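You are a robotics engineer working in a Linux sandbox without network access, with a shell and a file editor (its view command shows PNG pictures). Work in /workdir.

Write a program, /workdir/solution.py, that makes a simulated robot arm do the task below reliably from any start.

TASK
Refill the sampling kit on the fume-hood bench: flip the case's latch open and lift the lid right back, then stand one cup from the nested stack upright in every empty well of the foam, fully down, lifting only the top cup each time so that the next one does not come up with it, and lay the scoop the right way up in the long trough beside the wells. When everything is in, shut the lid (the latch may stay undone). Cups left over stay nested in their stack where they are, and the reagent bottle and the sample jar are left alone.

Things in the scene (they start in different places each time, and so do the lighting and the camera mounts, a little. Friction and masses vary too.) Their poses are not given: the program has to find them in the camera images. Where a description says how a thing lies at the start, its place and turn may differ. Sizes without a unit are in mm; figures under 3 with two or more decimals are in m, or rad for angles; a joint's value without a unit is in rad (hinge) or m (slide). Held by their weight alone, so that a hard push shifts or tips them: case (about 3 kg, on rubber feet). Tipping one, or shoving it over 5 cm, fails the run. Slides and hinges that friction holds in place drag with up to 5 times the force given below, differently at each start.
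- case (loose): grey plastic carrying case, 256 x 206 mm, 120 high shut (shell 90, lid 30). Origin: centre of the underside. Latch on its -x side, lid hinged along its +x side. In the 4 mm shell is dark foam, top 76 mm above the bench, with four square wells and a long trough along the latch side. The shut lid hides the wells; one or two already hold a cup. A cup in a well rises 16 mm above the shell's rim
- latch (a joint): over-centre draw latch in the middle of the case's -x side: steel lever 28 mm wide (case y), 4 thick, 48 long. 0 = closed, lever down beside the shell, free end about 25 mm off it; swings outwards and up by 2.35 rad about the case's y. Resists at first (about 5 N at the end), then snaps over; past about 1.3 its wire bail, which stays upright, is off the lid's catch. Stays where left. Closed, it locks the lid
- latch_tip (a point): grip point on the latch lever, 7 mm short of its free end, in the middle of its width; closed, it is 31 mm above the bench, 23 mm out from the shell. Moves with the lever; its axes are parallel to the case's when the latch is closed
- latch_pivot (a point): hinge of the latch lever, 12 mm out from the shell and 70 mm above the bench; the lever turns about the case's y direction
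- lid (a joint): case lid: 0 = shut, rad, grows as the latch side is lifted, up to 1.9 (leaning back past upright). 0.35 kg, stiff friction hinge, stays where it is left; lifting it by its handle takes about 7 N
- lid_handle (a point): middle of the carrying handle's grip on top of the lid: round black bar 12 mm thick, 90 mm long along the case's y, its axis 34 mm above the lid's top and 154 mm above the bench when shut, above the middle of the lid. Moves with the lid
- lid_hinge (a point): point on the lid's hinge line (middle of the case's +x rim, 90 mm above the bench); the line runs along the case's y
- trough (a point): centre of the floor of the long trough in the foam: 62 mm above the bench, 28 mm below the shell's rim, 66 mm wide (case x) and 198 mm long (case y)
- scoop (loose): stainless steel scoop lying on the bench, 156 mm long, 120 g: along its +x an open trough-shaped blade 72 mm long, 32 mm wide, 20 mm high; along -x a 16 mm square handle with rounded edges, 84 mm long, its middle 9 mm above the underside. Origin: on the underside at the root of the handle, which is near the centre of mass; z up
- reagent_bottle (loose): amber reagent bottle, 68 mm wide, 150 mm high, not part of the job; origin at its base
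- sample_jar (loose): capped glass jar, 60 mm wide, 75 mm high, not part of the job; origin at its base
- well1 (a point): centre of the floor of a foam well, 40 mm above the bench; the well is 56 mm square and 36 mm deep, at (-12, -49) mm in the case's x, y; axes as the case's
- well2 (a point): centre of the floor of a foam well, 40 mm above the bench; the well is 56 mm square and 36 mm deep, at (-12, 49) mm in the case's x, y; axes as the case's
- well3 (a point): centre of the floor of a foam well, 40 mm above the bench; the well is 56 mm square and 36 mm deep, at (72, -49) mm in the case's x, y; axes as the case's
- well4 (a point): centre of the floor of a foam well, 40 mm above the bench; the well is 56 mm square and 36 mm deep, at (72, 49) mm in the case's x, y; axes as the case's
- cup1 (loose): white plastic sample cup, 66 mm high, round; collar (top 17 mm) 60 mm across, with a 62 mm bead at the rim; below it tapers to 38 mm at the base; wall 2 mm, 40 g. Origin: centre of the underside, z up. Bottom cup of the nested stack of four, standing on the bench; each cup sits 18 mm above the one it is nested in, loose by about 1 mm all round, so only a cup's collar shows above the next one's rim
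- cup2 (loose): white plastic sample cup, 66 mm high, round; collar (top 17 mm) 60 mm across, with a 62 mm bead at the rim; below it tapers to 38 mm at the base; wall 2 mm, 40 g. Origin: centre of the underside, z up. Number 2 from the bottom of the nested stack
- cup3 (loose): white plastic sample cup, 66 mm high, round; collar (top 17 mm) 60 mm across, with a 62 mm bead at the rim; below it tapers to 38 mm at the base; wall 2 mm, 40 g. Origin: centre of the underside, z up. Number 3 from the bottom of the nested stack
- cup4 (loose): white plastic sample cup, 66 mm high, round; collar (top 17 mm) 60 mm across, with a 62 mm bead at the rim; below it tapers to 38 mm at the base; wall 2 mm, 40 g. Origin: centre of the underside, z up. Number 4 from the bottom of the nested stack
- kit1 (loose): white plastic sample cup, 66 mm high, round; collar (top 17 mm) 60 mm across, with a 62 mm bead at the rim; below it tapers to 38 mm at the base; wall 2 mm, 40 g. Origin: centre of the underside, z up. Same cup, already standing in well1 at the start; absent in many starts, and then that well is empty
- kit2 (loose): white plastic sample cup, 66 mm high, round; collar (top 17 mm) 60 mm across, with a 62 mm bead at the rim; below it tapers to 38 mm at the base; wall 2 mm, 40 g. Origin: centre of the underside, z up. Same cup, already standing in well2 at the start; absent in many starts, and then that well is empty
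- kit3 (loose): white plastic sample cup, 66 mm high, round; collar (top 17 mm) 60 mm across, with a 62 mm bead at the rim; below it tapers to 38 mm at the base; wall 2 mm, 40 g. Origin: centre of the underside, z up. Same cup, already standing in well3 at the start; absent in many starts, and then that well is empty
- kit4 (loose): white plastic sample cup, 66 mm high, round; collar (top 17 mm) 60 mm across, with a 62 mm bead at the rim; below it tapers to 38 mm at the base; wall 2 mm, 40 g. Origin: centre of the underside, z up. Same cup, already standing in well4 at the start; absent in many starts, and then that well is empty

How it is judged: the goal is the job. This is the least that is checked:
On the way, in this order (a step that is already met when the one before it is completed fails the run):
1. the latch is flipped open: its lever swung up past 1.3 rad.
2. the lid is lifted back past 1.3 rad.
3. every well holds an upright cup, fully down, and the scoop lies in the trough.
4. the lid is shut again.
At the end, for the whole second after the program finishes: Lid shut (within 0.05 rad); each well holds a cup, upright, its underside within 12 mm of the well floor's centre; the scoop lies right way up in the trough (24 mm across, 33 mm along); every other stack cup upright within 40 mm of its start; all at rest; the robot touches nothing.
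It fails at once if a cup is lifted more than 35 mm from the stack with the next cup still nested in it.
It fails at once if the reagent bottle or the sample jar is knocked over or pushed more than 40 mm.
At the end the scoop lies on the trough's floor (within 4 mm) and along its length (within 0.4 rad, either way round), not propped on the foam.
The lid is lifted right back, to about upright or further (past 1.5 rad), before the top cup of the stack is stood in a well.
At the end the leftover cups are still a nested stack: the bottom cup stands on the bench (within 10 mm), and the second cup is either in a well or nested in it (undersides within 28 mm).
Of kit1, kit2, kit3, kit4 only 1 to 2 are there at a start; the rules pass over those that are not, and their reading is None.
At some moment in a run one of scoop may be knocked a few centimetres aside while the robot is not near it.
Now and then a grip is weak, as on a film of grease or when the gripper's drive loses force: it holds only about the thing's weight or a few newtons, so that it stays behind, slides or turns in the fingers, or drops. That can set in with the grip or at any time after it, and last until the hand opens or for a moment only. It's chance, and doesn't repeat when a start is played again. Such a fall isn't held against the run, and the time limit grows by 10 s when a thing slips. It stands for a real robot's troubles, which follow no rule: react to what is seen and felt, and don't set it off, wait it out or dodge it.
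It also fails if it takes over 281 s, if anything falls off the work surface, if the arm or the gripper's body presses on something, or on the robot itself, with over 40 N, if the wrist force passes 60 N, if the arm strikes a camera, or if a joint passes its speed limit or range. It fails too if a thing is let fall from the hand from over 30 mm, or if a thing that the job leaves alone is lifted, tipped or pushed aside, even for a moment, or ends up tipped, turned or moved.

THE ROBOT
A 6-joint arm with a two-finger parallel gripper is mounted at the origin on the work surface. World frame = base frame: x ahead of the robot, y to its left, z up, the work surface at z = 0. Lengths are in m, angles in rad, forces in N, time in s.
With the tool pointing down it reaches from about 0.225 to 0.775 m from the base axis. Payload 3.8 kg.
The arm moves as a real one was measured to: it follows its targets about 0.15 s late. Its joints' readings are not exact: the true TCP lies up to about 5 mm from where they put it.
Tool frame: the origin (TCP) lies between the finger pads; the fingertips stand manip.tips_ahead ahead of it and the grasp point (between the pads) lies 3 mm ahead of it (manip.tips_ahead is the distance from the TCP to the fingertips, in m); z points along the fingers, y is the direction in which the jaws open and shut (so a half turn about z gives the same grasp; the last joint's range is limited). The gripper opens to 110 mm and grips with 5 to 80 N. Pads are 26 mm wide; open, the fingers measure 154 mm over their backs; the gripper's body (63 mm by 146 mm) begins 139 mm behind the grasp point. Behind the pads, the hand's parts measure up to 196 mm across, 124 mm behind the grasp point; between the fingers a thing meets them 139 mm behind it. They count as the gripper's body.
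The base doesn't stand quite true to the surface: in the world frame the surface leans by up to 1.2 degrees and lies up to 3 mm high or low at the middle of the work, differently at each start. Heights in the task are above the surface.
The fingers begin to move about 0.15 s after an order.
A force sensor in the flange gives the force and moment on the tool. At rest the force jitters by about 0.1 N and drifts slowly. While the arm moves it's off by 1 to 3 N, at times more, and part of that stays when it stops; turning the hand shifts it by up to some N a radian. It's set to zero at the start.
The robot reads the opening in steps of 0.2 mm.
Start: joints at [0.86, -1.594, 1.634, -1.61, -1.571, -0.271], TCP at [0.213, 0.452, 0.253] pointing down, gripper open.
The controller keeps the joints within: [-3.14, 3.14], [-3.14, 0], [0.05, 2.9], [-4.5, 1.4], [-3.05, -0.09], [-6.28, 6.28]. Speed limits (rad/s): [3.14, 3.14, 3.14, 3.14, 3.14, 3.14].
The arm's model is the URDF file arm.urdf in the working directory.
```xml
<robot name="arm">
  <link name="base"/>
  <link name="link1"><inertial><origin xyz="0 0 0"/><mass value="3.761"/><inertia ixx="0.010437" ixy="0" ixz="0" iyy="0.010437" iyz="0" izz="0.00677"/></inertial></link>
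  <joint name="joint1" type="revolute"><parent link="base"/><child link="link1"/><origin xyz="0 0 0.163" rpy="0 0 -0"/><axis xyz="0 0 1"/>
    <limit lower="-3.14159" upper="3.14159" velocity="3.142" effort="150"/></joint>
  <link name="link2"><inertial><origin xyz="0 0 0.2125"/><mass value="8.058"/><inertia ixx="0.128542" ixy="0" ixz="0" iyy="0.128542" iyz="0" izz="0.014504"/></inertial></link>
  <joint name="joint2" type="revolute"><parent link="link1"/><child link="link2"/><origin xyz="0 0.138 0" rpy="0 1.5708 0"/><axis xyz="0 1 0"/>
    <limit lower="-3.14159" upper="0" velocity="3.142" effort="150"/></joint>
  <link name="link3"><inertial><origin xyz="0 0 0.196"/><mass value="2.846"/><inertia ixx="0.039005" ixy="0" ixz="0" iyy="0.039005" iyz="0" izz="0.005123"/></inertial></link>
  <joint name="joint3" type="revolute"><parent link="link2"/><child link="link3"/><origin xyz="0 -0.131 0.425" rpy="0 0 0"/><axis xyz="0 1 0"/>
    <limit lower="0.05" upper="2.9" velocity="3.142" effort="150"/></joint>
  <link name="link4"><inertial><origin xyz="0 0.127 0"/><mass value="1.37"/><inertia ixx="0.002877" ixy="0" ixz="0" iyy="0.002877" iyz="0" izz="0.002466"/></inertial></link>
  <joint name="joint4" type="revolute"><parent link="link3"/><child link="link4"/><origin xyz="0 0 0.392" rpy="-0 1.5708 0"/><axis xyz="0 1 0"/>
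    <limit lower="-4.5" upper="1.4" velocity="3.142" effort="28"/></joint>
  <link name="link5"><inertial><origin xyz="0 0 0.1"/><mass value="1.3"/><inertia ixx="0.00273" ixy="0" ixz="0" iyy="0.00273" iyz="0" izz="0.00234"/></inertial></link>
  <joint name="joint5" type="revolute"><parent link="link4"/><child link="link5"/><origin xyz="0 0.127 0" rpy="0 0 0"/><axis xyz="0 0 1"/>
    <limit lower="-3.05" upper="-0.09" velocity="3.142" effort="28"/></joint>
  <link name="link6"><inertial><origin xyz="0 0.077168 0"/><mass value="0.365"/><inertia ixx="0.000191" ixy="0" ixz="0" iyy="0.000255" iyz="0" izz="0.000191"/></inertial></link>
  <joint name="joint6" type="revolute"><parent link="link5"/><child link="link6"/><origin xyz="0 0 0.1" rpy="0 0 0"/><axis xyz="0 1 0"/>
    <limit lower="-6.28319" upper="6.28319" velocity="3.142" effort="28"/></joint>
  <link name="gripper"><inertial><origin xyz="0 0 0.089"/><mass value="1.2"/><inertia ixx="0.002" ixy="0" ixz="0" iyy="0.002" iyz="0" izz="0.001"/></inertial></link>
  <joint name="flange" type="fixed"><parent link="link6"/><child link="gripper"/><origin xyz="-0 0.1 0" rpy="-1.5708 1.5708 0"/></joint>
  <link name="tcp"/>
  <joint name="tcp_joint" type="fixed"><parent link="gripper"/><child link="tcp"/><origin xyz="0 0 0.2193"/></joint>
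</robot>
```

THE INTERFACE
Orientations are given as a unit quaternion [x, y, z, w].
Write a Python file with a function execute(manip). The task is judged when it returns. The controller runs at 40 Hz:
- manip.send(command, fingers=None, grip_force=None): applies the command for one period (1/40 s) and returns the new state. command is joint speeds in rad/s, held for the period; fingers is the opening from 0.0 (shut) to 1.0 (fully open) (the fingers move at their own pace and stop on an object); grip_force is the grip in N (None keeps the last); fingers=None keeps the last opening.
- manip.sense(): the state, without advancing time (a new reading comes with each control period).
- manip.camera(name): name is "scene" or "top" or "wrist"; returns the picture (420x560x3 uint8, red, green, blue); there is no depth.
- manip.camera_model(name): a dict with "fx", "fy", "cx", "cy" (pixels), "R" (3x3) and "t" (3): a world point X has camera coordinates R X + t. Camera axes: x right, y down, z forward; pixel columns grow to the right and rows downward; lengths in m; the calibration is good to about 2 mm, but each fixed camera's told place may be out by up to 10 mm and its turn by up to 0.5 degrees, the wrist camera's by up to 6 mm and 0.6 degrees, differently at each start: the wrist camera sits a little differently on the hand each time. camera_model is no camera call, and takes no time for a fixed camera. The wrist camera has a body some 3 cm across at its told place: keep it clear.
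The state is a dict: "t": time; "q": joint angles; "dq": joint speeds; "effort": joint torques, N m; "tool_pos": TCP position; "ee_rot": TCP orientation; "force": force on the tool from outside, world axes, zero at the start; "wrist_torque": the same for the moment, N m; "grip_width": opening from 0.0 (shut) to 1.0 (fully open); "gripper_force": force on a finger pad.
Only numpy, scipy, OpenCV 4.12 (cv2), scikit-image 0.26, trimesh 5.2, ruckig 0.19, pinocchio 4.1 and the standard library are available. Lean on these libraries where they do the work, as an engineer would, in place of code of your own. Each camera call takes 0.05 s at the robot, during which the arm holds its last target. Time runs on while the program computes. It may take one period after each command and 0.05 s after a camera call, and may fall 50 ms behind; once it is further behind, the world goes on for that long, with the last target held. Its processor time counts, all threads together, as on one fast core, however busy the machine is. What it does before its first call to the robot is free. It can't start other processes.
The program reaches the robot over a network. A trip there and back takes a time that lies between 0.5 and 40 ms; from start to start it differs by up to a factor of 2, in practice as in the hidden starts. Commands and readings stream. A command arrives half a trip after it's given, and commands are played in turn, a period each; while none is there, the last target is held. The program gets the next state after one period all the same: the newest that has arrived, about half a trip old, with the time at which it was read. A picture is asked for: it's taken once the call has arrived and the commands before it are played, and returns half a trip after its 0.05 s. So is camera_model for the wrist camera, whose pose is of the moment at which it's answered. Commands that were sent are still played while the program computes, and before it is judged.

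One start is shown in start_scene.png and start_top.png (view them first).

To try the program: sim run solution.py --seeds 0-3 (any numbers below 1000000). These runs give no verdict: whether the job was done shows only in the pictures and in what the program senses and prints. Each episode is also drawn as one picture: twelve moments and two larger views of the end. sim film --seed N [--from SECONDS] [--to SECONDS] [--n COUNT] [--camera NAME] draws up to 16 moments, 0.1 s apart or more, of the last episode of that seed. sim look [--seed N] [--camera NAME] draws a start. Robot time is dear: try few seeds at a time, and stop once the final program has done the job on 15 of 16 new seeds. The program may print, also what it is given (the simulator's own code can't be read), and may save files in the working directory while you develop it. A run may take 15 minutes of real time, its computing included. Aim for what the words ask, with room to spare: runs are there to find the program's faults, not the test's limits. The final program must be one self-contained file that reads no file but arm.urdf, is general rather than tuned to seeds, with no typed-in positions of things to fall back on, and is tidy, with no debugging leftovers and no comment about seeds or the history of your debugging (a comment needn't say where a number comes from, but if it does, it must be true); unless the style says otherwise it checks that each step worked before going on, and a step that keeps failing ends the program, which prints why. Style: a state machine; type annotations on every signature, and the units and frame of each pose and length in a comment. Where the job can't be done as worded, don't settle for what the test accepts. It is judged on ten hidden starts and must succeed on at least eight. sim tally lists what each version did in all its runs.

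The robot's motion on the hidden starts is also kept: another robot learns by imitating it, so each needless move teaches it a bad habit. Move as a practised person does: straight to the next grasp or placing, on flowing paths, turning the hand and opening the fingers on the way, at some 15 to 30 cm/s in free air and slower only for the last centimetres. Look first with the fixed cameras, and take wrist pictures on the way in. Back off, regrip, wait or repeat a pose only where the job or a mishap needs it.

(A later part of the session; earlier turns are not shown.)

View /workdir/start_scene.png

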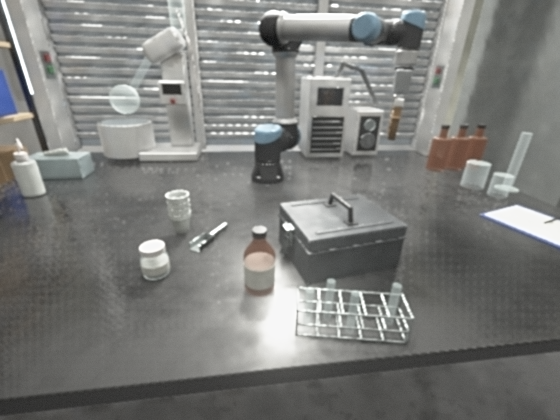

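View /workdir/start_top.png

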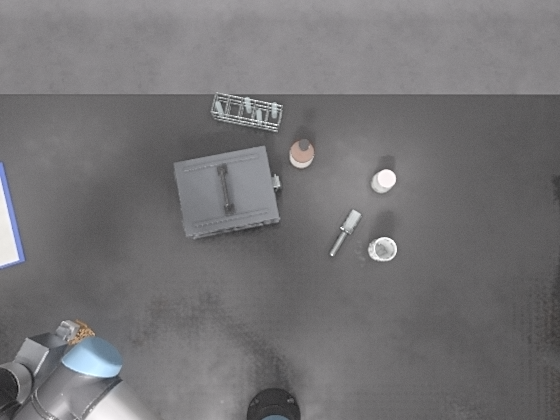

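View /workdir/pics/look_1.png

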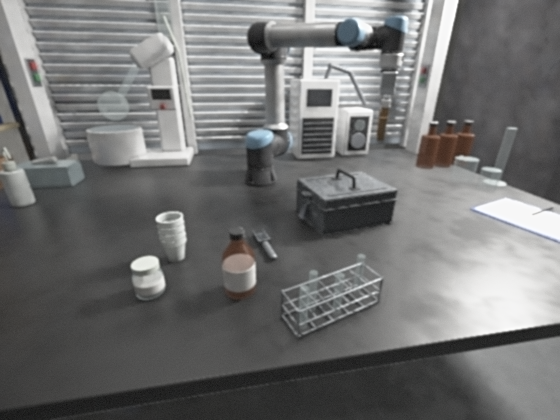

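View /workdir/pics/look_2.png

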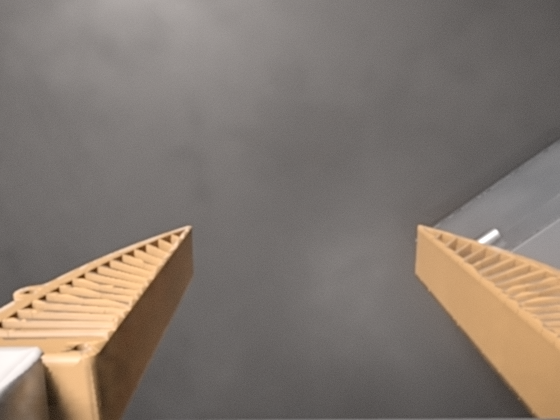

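```bash
cd /workdir; mkdir -p data dev; cat > dev/grab.py <<'E'
import numpy as np, pickle, os, time
def execute(manip):
    d={}
    for n in ("scene","top","wrist"):
        d[n]=manip.camera(n); d[n+"_m"]=manip.camera_model(n)
    d["top2"]=manip.camera("top")
    d["s"]=manip.sense()
    print(manip.tips_ahead, [a for a in dir(manip) if not a.startswith('_')], os.getcwd())
    for n in ("scene","top","wrist"): print(n,{k:np.round(v,4).tolist() for k,v in d[n+"_m"].items()})
    print(d["s"])
    pickle.dump(d,open("data/g_%d.pkl"%(time.time()*1000),"wb"))
E
sim run dev/grab.py --seeds 0-1; ls data pics
```

```text
seed 0: ran (1.51 s)
  peaks (forces smoothed over 0.04 s; joint_speed as a share of its limit): {'wrist_N': 0.02, 'joint_speed': 0.0}
  printed:
    0.022 ['PlanningError', 'camera', 'camera_model', 'send', 'sense', 'tips_ahead'] /workdir
    scene {'fx': 290.7625, 'fy': 290.7625, 'cx': 281.9055, 'cy': 211.3666, 'R': [[0.1342, 0.9908, 0.0192], [0.4476, -0.0434, -0.8932], [-0.8841, 0.1285, -0.4493]], 't': [-0.0691, -0.1541, 1.3499]}
    top {'fx': 418.2063, 'fy': 418.2063, 'cx': 282.1709, 'cy': 204.7692, 'R': [[-0.0102, -0.9999, -0.0095], [-0.9886, 0.0115, -0.1501], [0.1502, 0.0079, -0.9886]], 't': [-0.0163, 0.5946, 1.1696]}
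    wrist {'fx': 465.651, 'fy': 465.651, 'cx': 278.0936, 'cy': 203.794, 'R': [[0.905, -0.4254, -0.0006], [-0.4166, -0.8866, 0.201], [-0.086, -0.1817, -0.9796]], 't': [0.0157, 0.4629, 0.557]}
    {'t': 0.2083, 'q': array([ 0.859692, -1.594296,  1.633788, -1.610316, -1.5708  , -0.271308]), 'dq': array([ 2.36038594e-04,  8.29549032e-05,  5.79932048e-04, -3.63023874e-04,
            2.75196283e-04, -5.68588846e-04]), 'effort': array([-4.46453244e-02, -2.38444958e+01, -2.45169594e+01, -2.76765515e+00,
           -5.76935666e-03, -3.41126526e-02]), 'tool_pos': array([0.2128794 , 0.45242577, 0.25310858]), 'ee_rot': array([-5.35838043e-01,  8.44320787e-01,  2.25445728e-06,  1.37746906e-05]), 'force': array([-0.01363512,  0.01630145,  0.07313408]), 'wrist_torque': array([-0.0027145 ,  0.003443  , -0.00326995]), 'gripper_force': 0.0, 'grip_width': 1.0005067873303168}
seed 1: ran (1.52 s)
  peaks (forces smoothed over 0.04 s; joint_speed as a share of its limit): {'wrist_N': 0.03, 'joint_speed': 0.0}
  printed:
    0.022 ['PlanningError', 'camera', 'camera_model', 'send', 'sense', 'tips_ahead'] /workdir
    scene {'fx': 290.7625, 'fy': 290.7625, 'cx': 281.9055, 'cy': 211.3666, 'R': [[0.1726, 0.985, 0.0066], [0.397, -0.0634, -0.9156], [-0.9014, 0.1607, -0.402]], 't': [-0.0999, -0.1374, 1.3436]}
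    top {'fx': 418.2063, 'fy': 418.2063, 'cx': 282.1709, 'cy': 204.7692, 'R': [[-0.0199, -0.9998, -0.0051], [-0.9895, 0.0204, -0.1431], [0.1432, 0.0022, -0.9897]], 't': [0.0096, 0.5867, 1.1917]}
    wrist {'fx': 465.651, 'fy': 465.651, 'cx': 278.0936, 'cy': 203.794, 'R': [[0.905, -0.4254, -0.0006], [-0.4166, -0.8866, 0.201], [-0.086, -0.1817, -0.9796]], 't': [0.0157, 0.4629, 0.557]}
    {'t': 0.2167, 'q': array([ 0.859704, -1.59432 ,  1.633764, -1.610304, -1.570788, -0.271272]), 'dq': array([ 0.00014642, -0.00047041,  0.00101304,  0.00037516,  0.00021778,
           -0.00063281]), 'effort': array([-4.91487272e-01, -2.30379570e+01, -2.45677363e+01, -2.81842939e+00,
            8.20077196e-03,  1.59553840e-02]), 'tool_pos': array([0.2128724 , 0.45243237, 0.25313074]), 'ee_rot': array([-5.35827911e-01,  8.44327216e-01,  1.32167799e-05,  2.92612349e-05]), 'force': array([0.02211964, 0.06547096, 0.17823356]), 'wrist_torque': array([-0.00306948, -0.00427202, -0.00246241]), 'gripper_force': 0.0, 'grip_width': 1.0005067873303168}
2 run
data:
g_1799215917725.pkl
g_1799215919816.pkl

pics:
look_1.png
look_2.png
```

```bash
cd /workdir; sed -i '/print(/d' dev/grab.py; sim run dev/grab.py --seeds 2-23 | tail -3; cat > dev/common.py <<'E'
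import pickle,glob,numpy as np,cv2
def load(): return [pickle.load(open(f,'rb')) for f in sorted(glob.glob('/workdir/data/g_*.pkl'))]
def sheet(ims,cols,path):
    h,w=ims[0].shape[:2]
    ims=[i if i.ndim==3 else np.dstack([i]*3) for i in ims]
    while len(ims)%cols: ims=ims+[np.zeros_like(ims[0])]
    s=np.vstack([np.hstack(ims[i:i+cols]) for i in range(0,len(ims),cols)])
    cv2.imwrite(path,s[:,:,::-1])
E
cd dev; python3 -c "
from common import *
D=load()
sheet([d['top'][40:400,60:500] for d in D[:12]],4,'../pics/a.png')
sheet([d['top'][40:400,60:500] for d in D[12:]],4,'../pics/b.png')
sheet([d['scene'][120:400,60:500] for d in D[:16]],4,'../pics/c.png')
"
```

View /workdir/pics/a.png

View /workdir/pics/b.png

View /workdir/pics/c.png

```text
seed 23: ran (1.52 s)
  peaks (forces smoothed over 0.04 s; joint_speed as a share of its limit): {'wrist_N': 0.03, 'joint_speed': 0.0}
22 run
```

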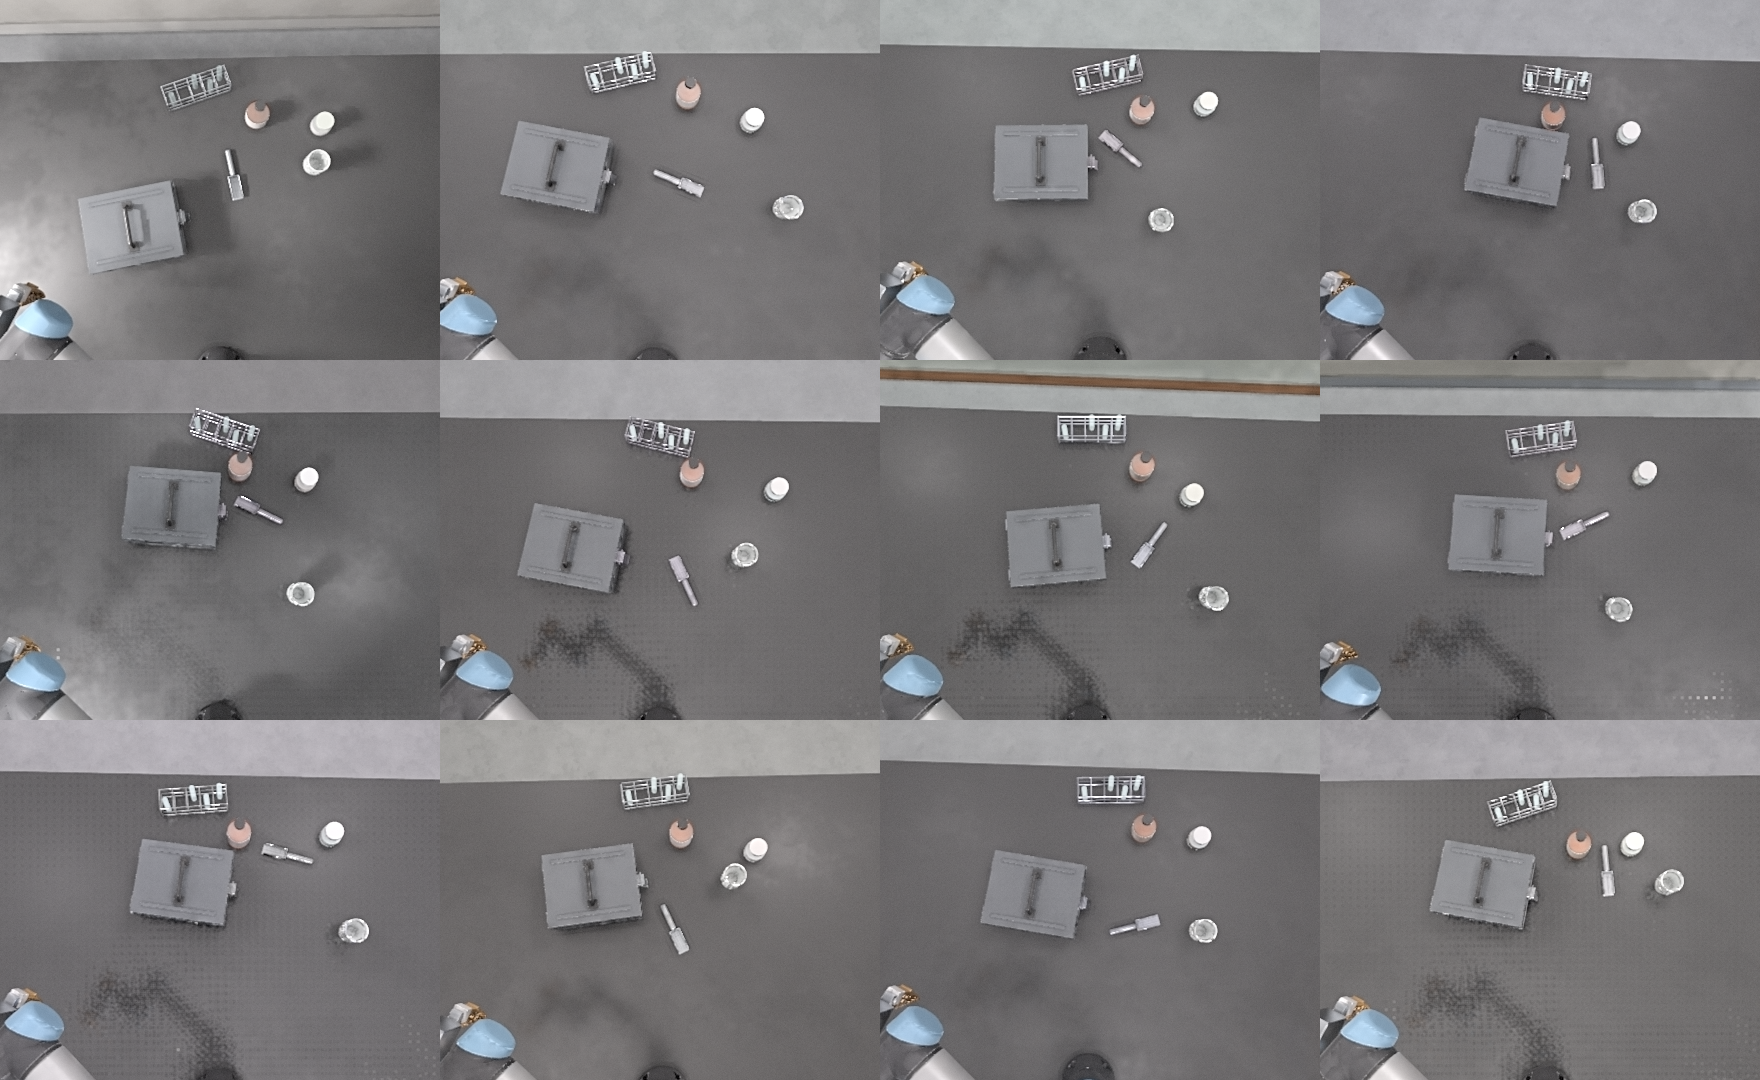

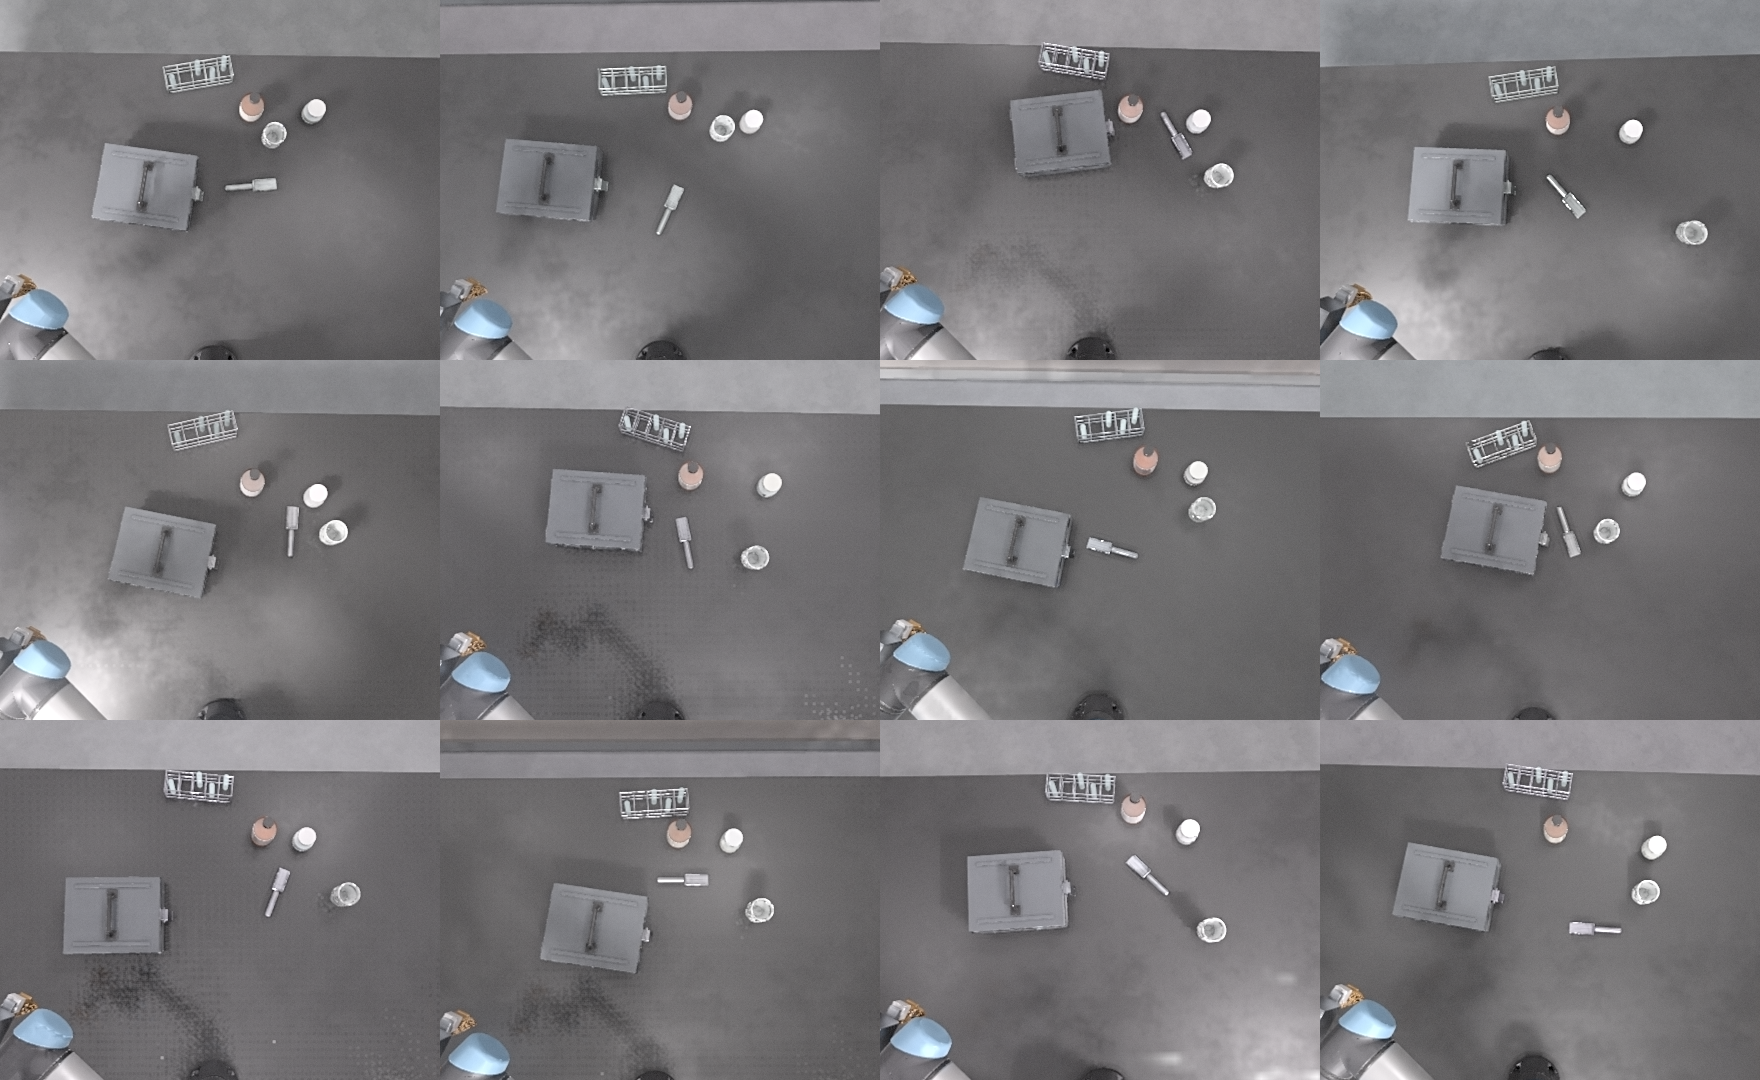

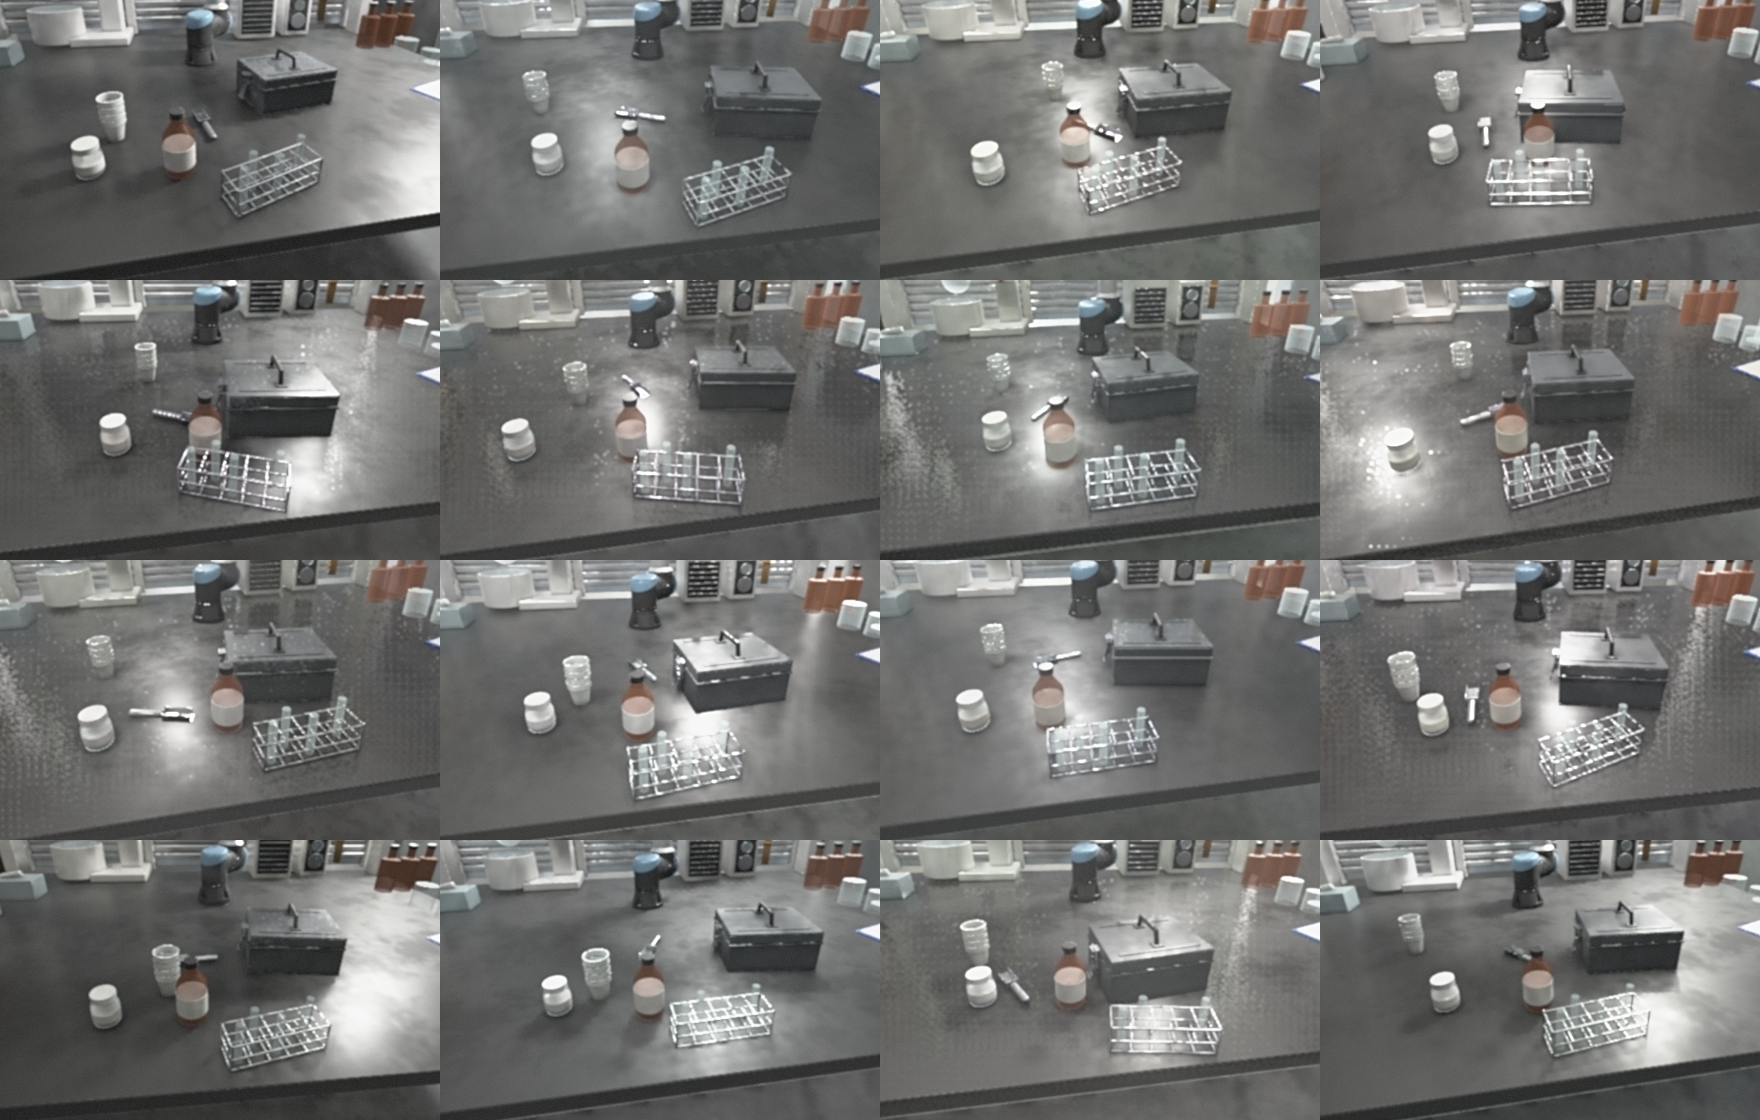

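```bash
cd /workdir/dev; python3 -c "
from common import *
from scipy.spatial.transform import Rotation as Ro
D=load()
d=D[0]; s=d['s']; R=Ro.from_quat(s['ee_rot']).as_matrix(); m=d['wrist_m']; Rc=np.array(m['R']); c=-Rc.T@np.array(m['t'])
print('cam in tool',R.T@(c-s['tool_pos'])); print(R.T@Rc.T); print(R)
for d in D[:5]:
  for n in('top','scene'):
    m=d[n+'_m']; print(n,-np.array(m['R']).T@np.array(m['t']))
sheet([d['wrist'] for d in D[:9]],3,'../pics/a.png')
z=lambda im,x,y,w,h,k:cv2.resize(im[y:y+h,x:x+w],None,fx=k,fy=k,interpolation=cv2.INTER_CUBIC)
sheet([z(D[i]['top'],150,100,280,180,3) for i in (0,4,14,19)],2,'../pics/b.png')
"
```

View /workdir/pics/a.png

View /workdir/pics/b.png

```text
cam in tool [-0.06538662  0.01568346 -0.19946517]
[[-4.25264923e-04  9.79580097e-01  2.01053854e-01]
 [-9.99999747e-01 -5.31192258e-04  4.72910851e-04]
 [ 5.70052308e-04 -2.01053602e-01  9.79580076e-01]]
[[-4.25776897e-01 -9.04828178e-01  3.52482749e-05]
 [-9.04828177e-01  4.25776899e-01  5.36765468e-05]
 [-6.35759532e-05 -9.03939880e-06 -9.99999998e-01]]
top [ 0.41006889 -0.00501602  1.2634654 ]
scene [ 1.28297217 -0.12622553  0.41501523]
top [ 0.41204362 -0.03234638  1.24538858]
scene [ 1.27165998 -0.11168217  0.47024885]
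top [ 0.39149617 -0.0152049   1.26480901]
scene [ 1.28096292 -0.11422976  0.46346778]
top [ 0.39962848 -0.0089791   1.26942548]
scene [ 1.28792521 -0.10331835  0.45138544]
top [ 0.40165152 -0.01735844  1.25045776]
scene [ 1.2798952  -0.12387501  0.45010604]
```

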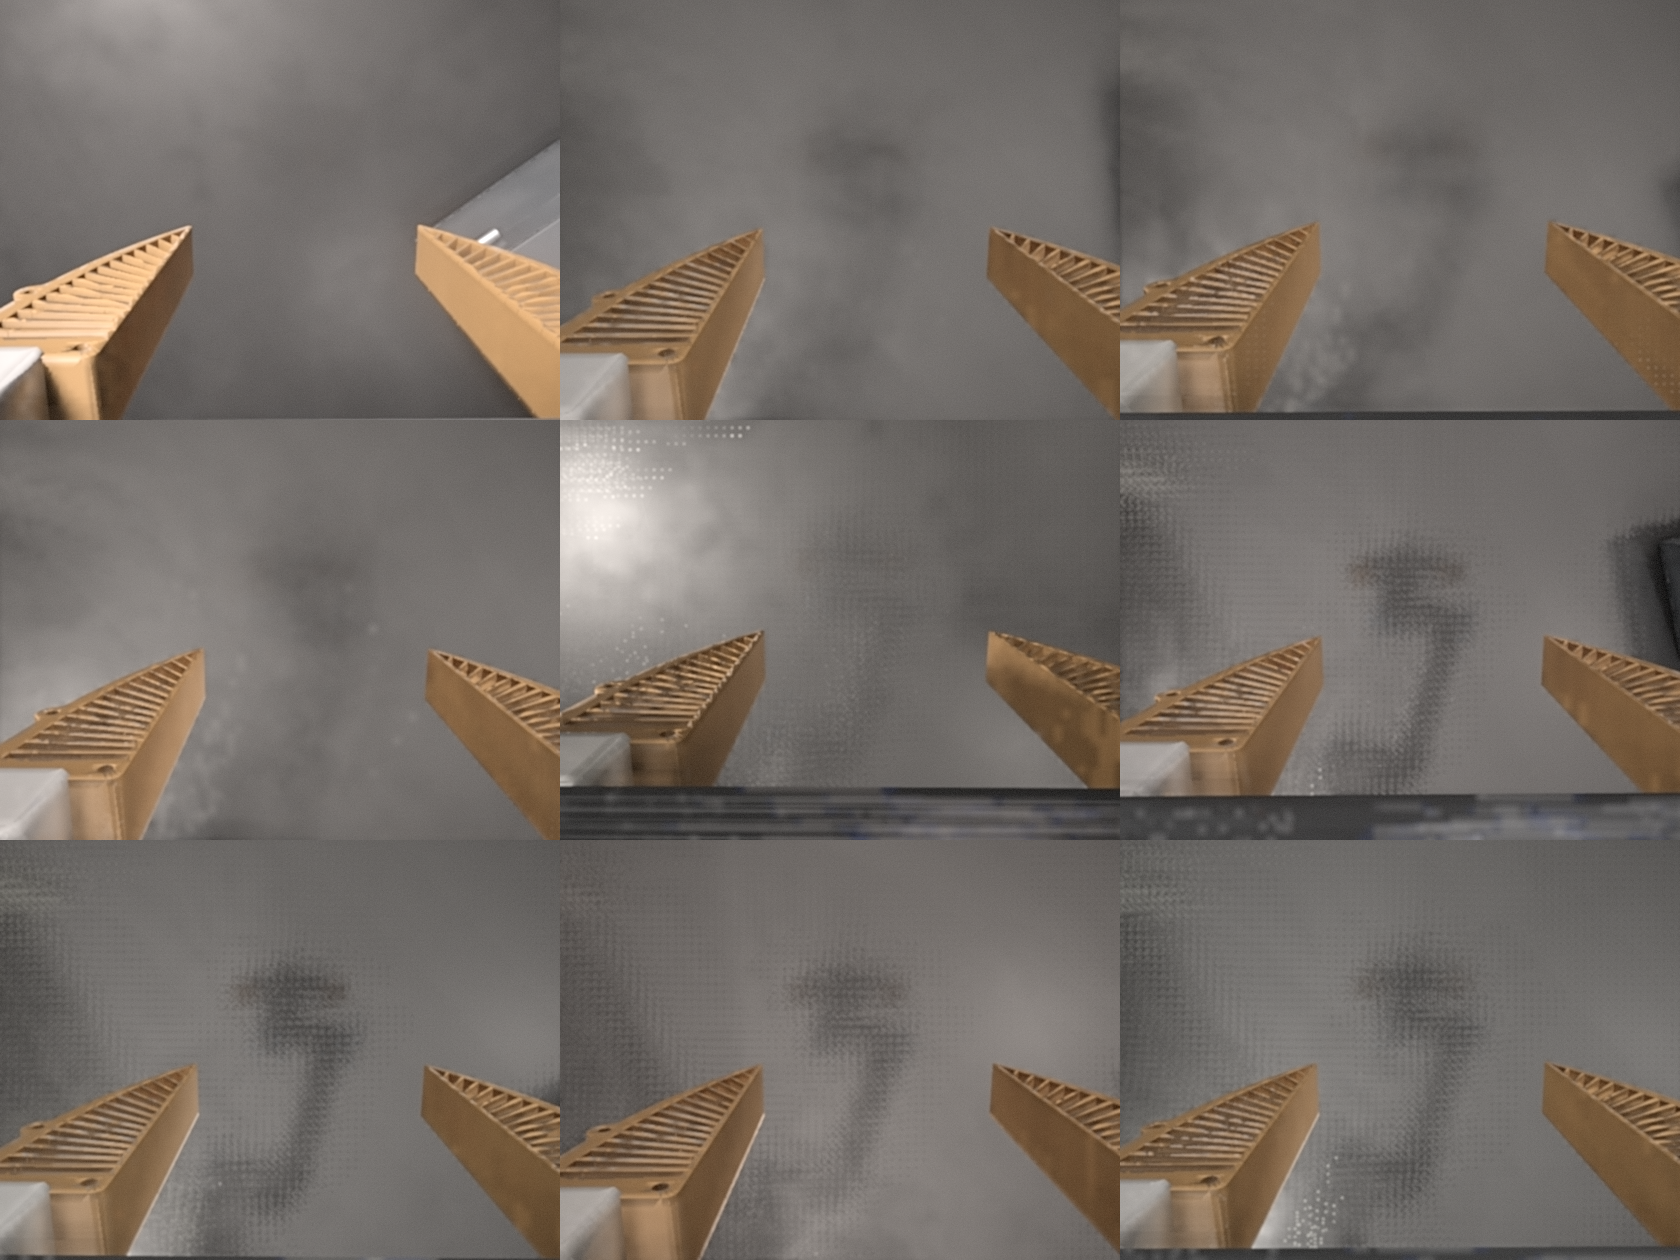

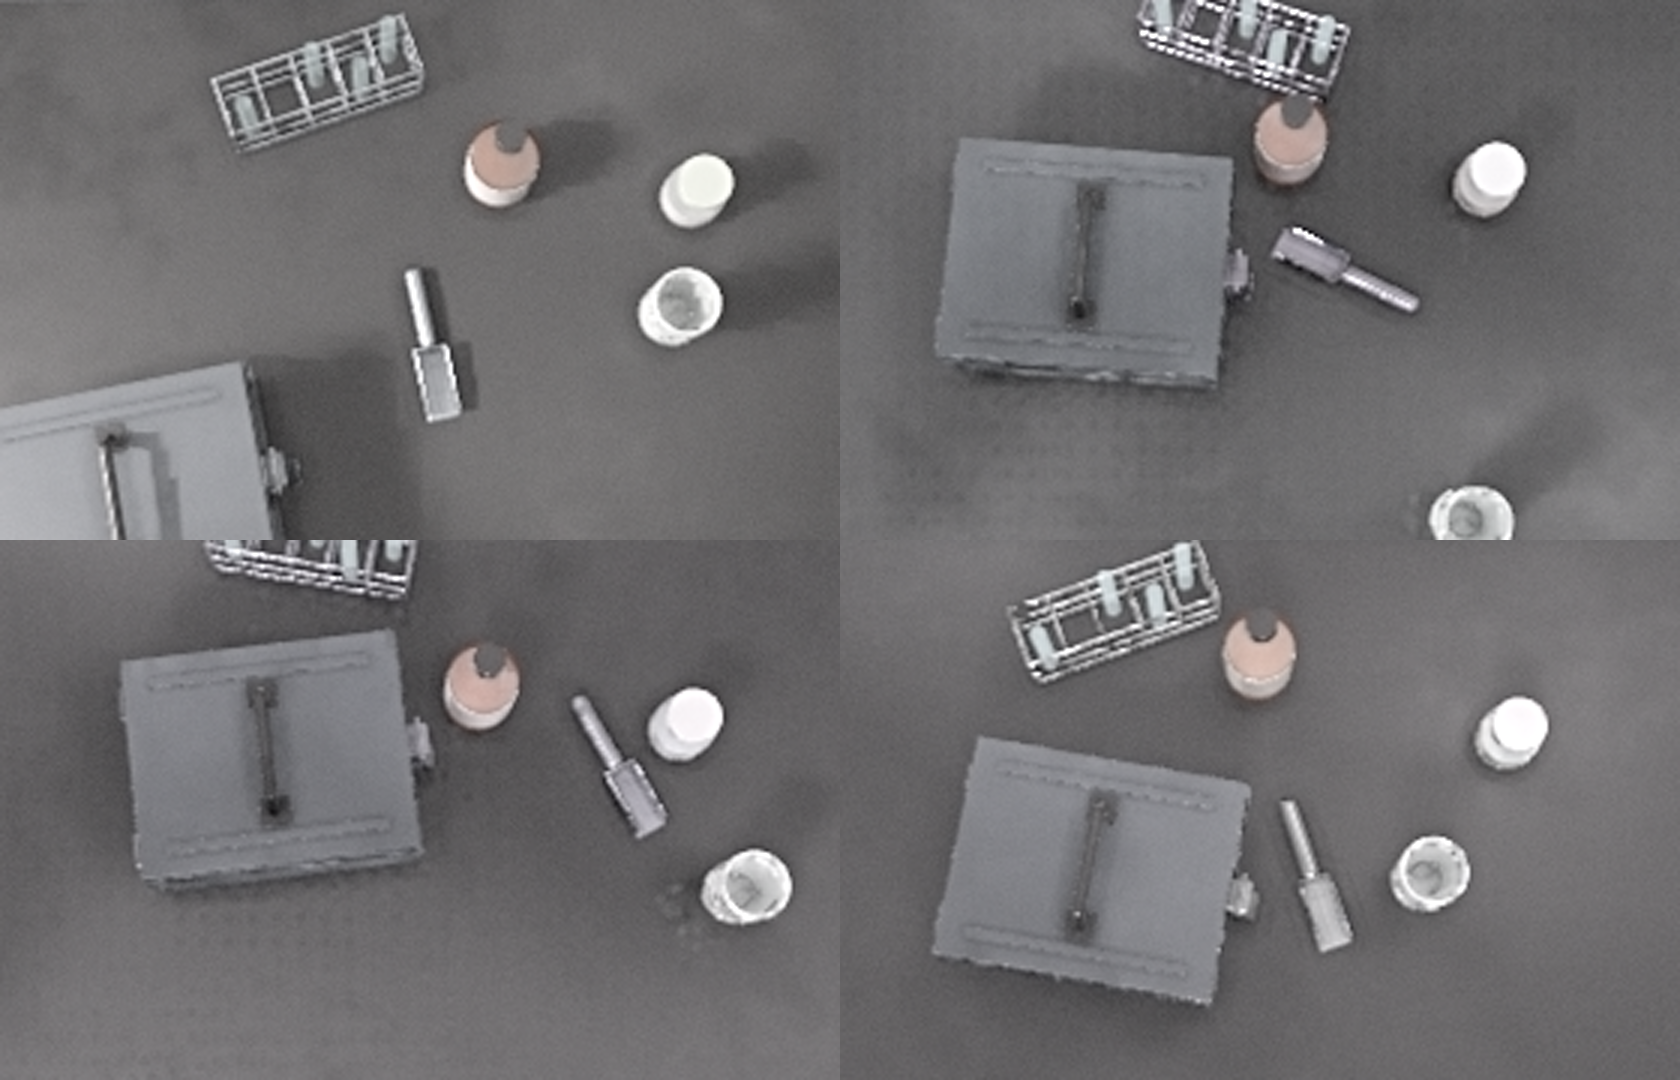

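```bash
cd /workdir/dev; cat > t1.py <<'E'
from common import *
import time
cv2.setNumThreads(1)
def KRt(m): return np.array([[m['fx'],0,m['cx']],[0,m['fy'],m['cy']],[0,0,1]]),np.array(m['R']),np.array(m['t'])
def rect(im,m,c,yaw,z,res,n):
    K,R,t=KRt(m); ex=np.array([np.cos(yaw),np.sin(yaw),0])*res; ey=np.array([-np.sin(yaw),np.cos(yaw),0])*res
    o=np.array([c[0],c[1],z])-(ex+ey)*(n//2)
    H=K@np.c_[R@ex,R@ey,R@o+t]
    return cv2.warpPerspective(im,H,(n,n),flags=cv2.INTER_LINEAR|cv2.WARP_INVERSE_MAP,borderMode=cv2.BORDER_REPLICATE),lambda u,v:o+u*ex+v*ey
def sh(a,dx,dy): return np.roll(a,(-dy,-dx),(0,1))
def case(d):
    g=np.log(cv2.GaussianBlur(cv2.cvtColor(d['top'],cv2.COLOR_RGB2GRAY).astype(np.float32),(0,0),0.8)+10)
    best=[]
    for yaw in np.arange(0,np.pi,0.05):
        r,f=rect(g,d['top_m'],(0.5,0),yaw,0.12,0.004,281)
        gx=np.clip(cv2.Sobel(r,-1,1,0)/4,-.1,.1); gy=np.clip(cv2.Sobel(r,-1,0,1)/4,-.1,.1)
        ex=cv2.blur(gx,(1,49)); ey=cv2.blur(gy,(61,1))
        bar=cv2.blur(r,(1,21)); bar=np.clip(np.minimum(sh(bar,4,0),sh(bar,-4,0))-bar,0,.15); bar=cv2.dilate(bar,np.ones((5,5)))
        s=np.abs(sh(ex,32,0))+np.abs(sh(ex,-32,0))+np.abs(sh(ey,0,26))+np.abs(sh(ey,0,-26))+bar
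        _,v,_,l=cv2.minMaxLoc(s); best.append((v,yaw,*f(*l)))
    return max(best)
if __name__=='__main__':
  for d in load():
    t=time.time(); b=case(d); print(np.round(b,3),round(time.time()-t,3), np.hypot(*b[2:4]).round(3))
E
python3 t1.py; python3 -c "
from common import *
D=load()
z=lambda im,x,y,w,h,k:cv2.resize(im[y:y+h,x:x+w],None,fx=k,fy=k,interpolation=cv2.INTER_CUBIC)
sheet([z(D[i]['scene'],330,0,120,160,5) for i in (0,4,14)],3,'../pics/b.png')"
```

```text
[0.544 1.75  0.414 0.253 0.12 ] 0.287 0.485
[0.549 1.35  0.585 0.268 0.12 ] 0.251 0.643
[0.544 1.6   0.563 0.174 0.12 ] 0.208 0.589
[0.539 1.4   0.598 0.052 0.12 ] 0.206 0.601
[0.522 1.45  0.624 0.122 0.12 ] 0.208 0.635
[0.532 1.4   0.515 0.253 0.12 ] 0.239 0.574
[0.527 1.7   0.523 0.1   0.12 ] 0.249 0.533
[0.517 1.55  0.558 0.099 0.12 ] 0.251 0.567
[0.539 1.45  0.582 0.111 0.12 ] 0.298 0.592
[0.528 1.7   0.601 0.187 0.12 ] 0.254 0.629
[0.544 1.45  0.532 0.165 0.12 ] 0.268 0.557
[0.517 1.4   0.578 0.169 0.12 ] 0.255 0.602
[0.534 1.45  0.52  0.199 0.12 ] 0.29 0.557
[0.547 1.45  0.547 0.317 0.12 ] 0.274 0.632
[0.535 1.7   0.651 0.108 0.12 ] 0.31 0.66
[0.549 1.5   0.533 0.234 0.12 ] 0.335 0.582
[0.512 1.4   0.489 0.172 0.12 ] 0.3 0.519
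[0.494 1.5   0.606 0.193 0.12 ] 0.282 0.636
[0.544 1.4   0.505 0.239 0.12 ] 0.301 0.558
[0.536 1.4   0.578 0.121 0.12 ] 0.218 0.59
[0.538 1.6   0.484 0.268 0.12 ] 0.181 0.553
[0.522 1.4   0.492 0.164 0.12 ] 0.202 0.518
[0.483 1.65  0.562 0.234 0.12 ] 0.19 0.608
[0.54  1.4   0.556 0.254 0.12 ] 0.22 0.611
```

View /workdir/pics/b.png

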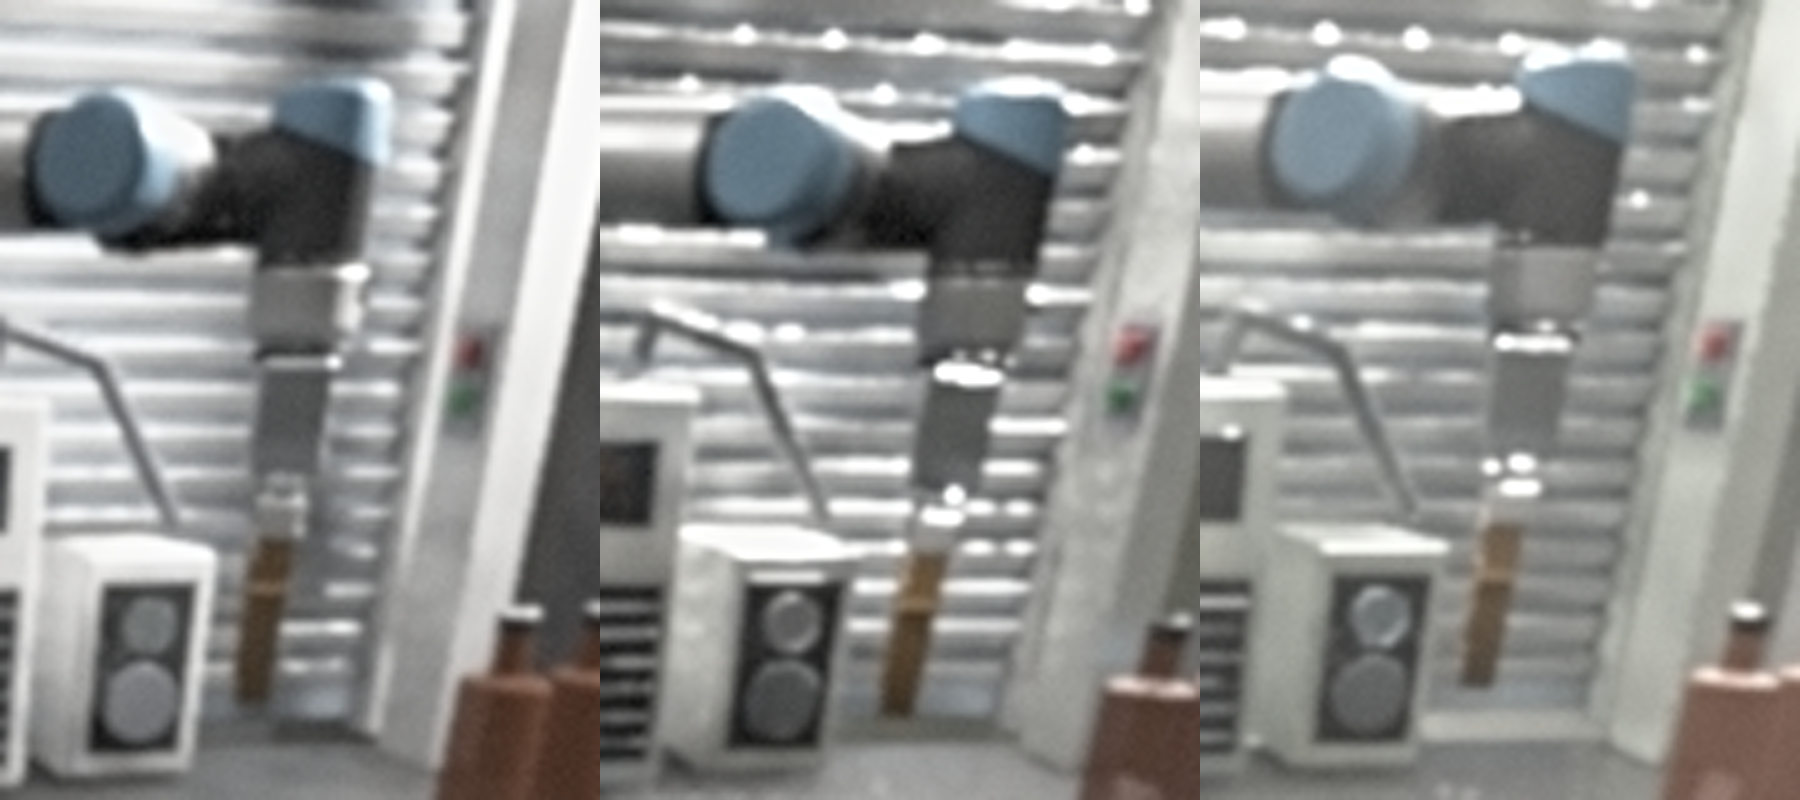

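```bash
cd /workdir; cat > dev/reach.py <<'E'
import numpy as np, pinocchio as pin
from scipy.spatial.transform import Rotation as Ro
M=pin.buildModelFromUrdf('arm.urdf'); Dd=M.createData(); F=M.getFrameId('tcp')
def ik(p,R,q):
    q=q.copy()
    for i in range(100):
        J=pin.computeFrameJacobian(M,Dd,q,F,pin.LOCAL_WORLD_ALIGNED); pin.framesForwardKinematics(M,Dd,q); T=Dd.oMf[F]
        e=np.r_[p-T.translation,pin.log3(R@T.rotation.T)]
        if np.linalg.norm(e)<1e-5: return q
        dq=J.T@np.linalg.solve(J@J.T+1e-4*np.eye(6),e); q+=dq*min(1,.3/np.abs(dq).max())
    return None
down=np.diag([1,-1,-1.])
q0=np.array([0.3,-1.2,1.4,-1.7,-1.57,1.0])
for cx,cy,yaw in [(.585,.268,1.35),(.547,.317,1.45),(.651,.108,1.4),(.62,.3,1.35),(.414,.253,1.75),(.42,.05,1.75)]:
  Rc=Ro.from_euler('z',yaw).as_matrix(); print(cx,cy,yaw)
  for th,tau in((0,-30),(1.7,22),(1.8,30),(1.8,40)):
    a=th+.4636; p=np.array([cx,cy,0])+Rc@np.array([.128-.143*np.cos(a),0,.09+.143*np.sin(a)])
    o=[]
    for b in (0,15,25,35,45):
        R=Rc@Ro.from_euler('YX',[tau,-b],degrees=True).as_matrix()@Ro.from_euler('z',np.pi/2).as_matrix()@down
        q=ik(p-R[:,2]*.008,R,q0); o.append(None if q is None else (round(q[2],2),round(q[4],2)))
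    print('  ',th,tau,[None if x is None else tuple(map(float,x)) for x in o])
E
python3 dev/reach.py
```

```text
0.585 0.268 1.35
   0 -30 [(1.77, -1.06), (2.01, -1.14), (2.14, -1.24), (2.25, -1.37), (2.32, -1.54)]
   1.7 22 [None, (0.35, -2.02), (0.74, -2.14), (1.0, -2.27), (1.21, -2.4)]
   1.8 30 [None, None, (0.44, -2.22), (0.81, -2.35), (1.07, -2.48)]
   1.8 40 [None, None, None, (0.57, -2.44), (0.92, -2.57)]
0.547 0.317 1.45
   0 -30 [(1.8, -1.05), (2.04, -1.14), (2.17, -1.23), (2.28, -1.36), (2.35, -1.53)]
   1.7 22 [None, (0.48, -2.02), (0.81, -2.14), (1.05, -2.27), (1.25, -2.4)]
   1.8 30 [None, None, (0.54, -2.22), (0.87, -2.35), (1.12, -2.48)]
   1.8 40 [None, None, None, (0.65, -2.44), (0.98, -2.57)]
0.651 0.108 1.4
   0 -30 [(1.55, -1.05), (1.85, -1.03), (2.03, -1.04), (2.18, -1.08), (2.3, -1.15)]
   1.7 22 [(0.26, -1.89), (0.9, -2.03), (1.16, -2.12), (1.38, -2.21), (1.56, -2.29)]
   1.8 30 [None, (0.73, -2.14), (1.04, -2.24), (1.28, -2.33), (1.47, -2.41)]
   1.8 40 [None, (0.51, -2.26), (0.9, -2.37), (1.18, -2.46), (1.41, -2.54)]
0.62 0.3 1.35
   0 -30 [(1.66, -1.06), (1.9, -1.17), (2.03, -1.28), (2.13, -1.42), (2.19, -1.59)]
   1.7 22 [None, None, (0.34, -2.14), (0.75, -2.27), (1.0, -2.4)]
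   1.8 30 [None, None, None, (0.46, -2.35), (0.83, -2.48)]
   1.8 40 [None, None, None, None, (0.64, -2.57)]
0.414 0.253 1.75
   0 -30 [(2.0, -1.07), (2.25, -1.0), (2.42, -0.96), (2.58, -0.94), (2.74, -0.95)]
   1.7 22 [(1.18, -1.88), (1.45, -2.03), (1.62, -2.14), (1.78, -2.25), (1.93, -2.36)]
   1.8 30 [(1.05, -1.96), (1.33, -2.12), (1.51, -2.24), (1.69, -2.35), (1.85, -2.46)]
   1.8 40 [(0.89, -2.06), (1.2, -2.23), (1.4, -2.34), (1.6, -2.46), (1.78, -2.57)]
0.42 0.05 1.75
   0 -30 [(1.93, -1.18), (2.15, -1.03), (2.3, -0.92), (2.44, -0.8), (2.58, -0.67)]
   1.7 22 [(1.69, -1.93), (1.93, -2.02), (2.08, -2.09), (2.24, -2.15), (2.4, -2.2)]
   1.8 30 [(1.64, -2.04), (1.88, -2.15), (2.04, -2.23), (2.2, -2.3), (2.36, -2.35)]
   1.8 40 [(1.57, -2.16), (1.82, -2.29), (1.99, -2.37), (2.16, -2.45), (2.32, -2.51)]
```

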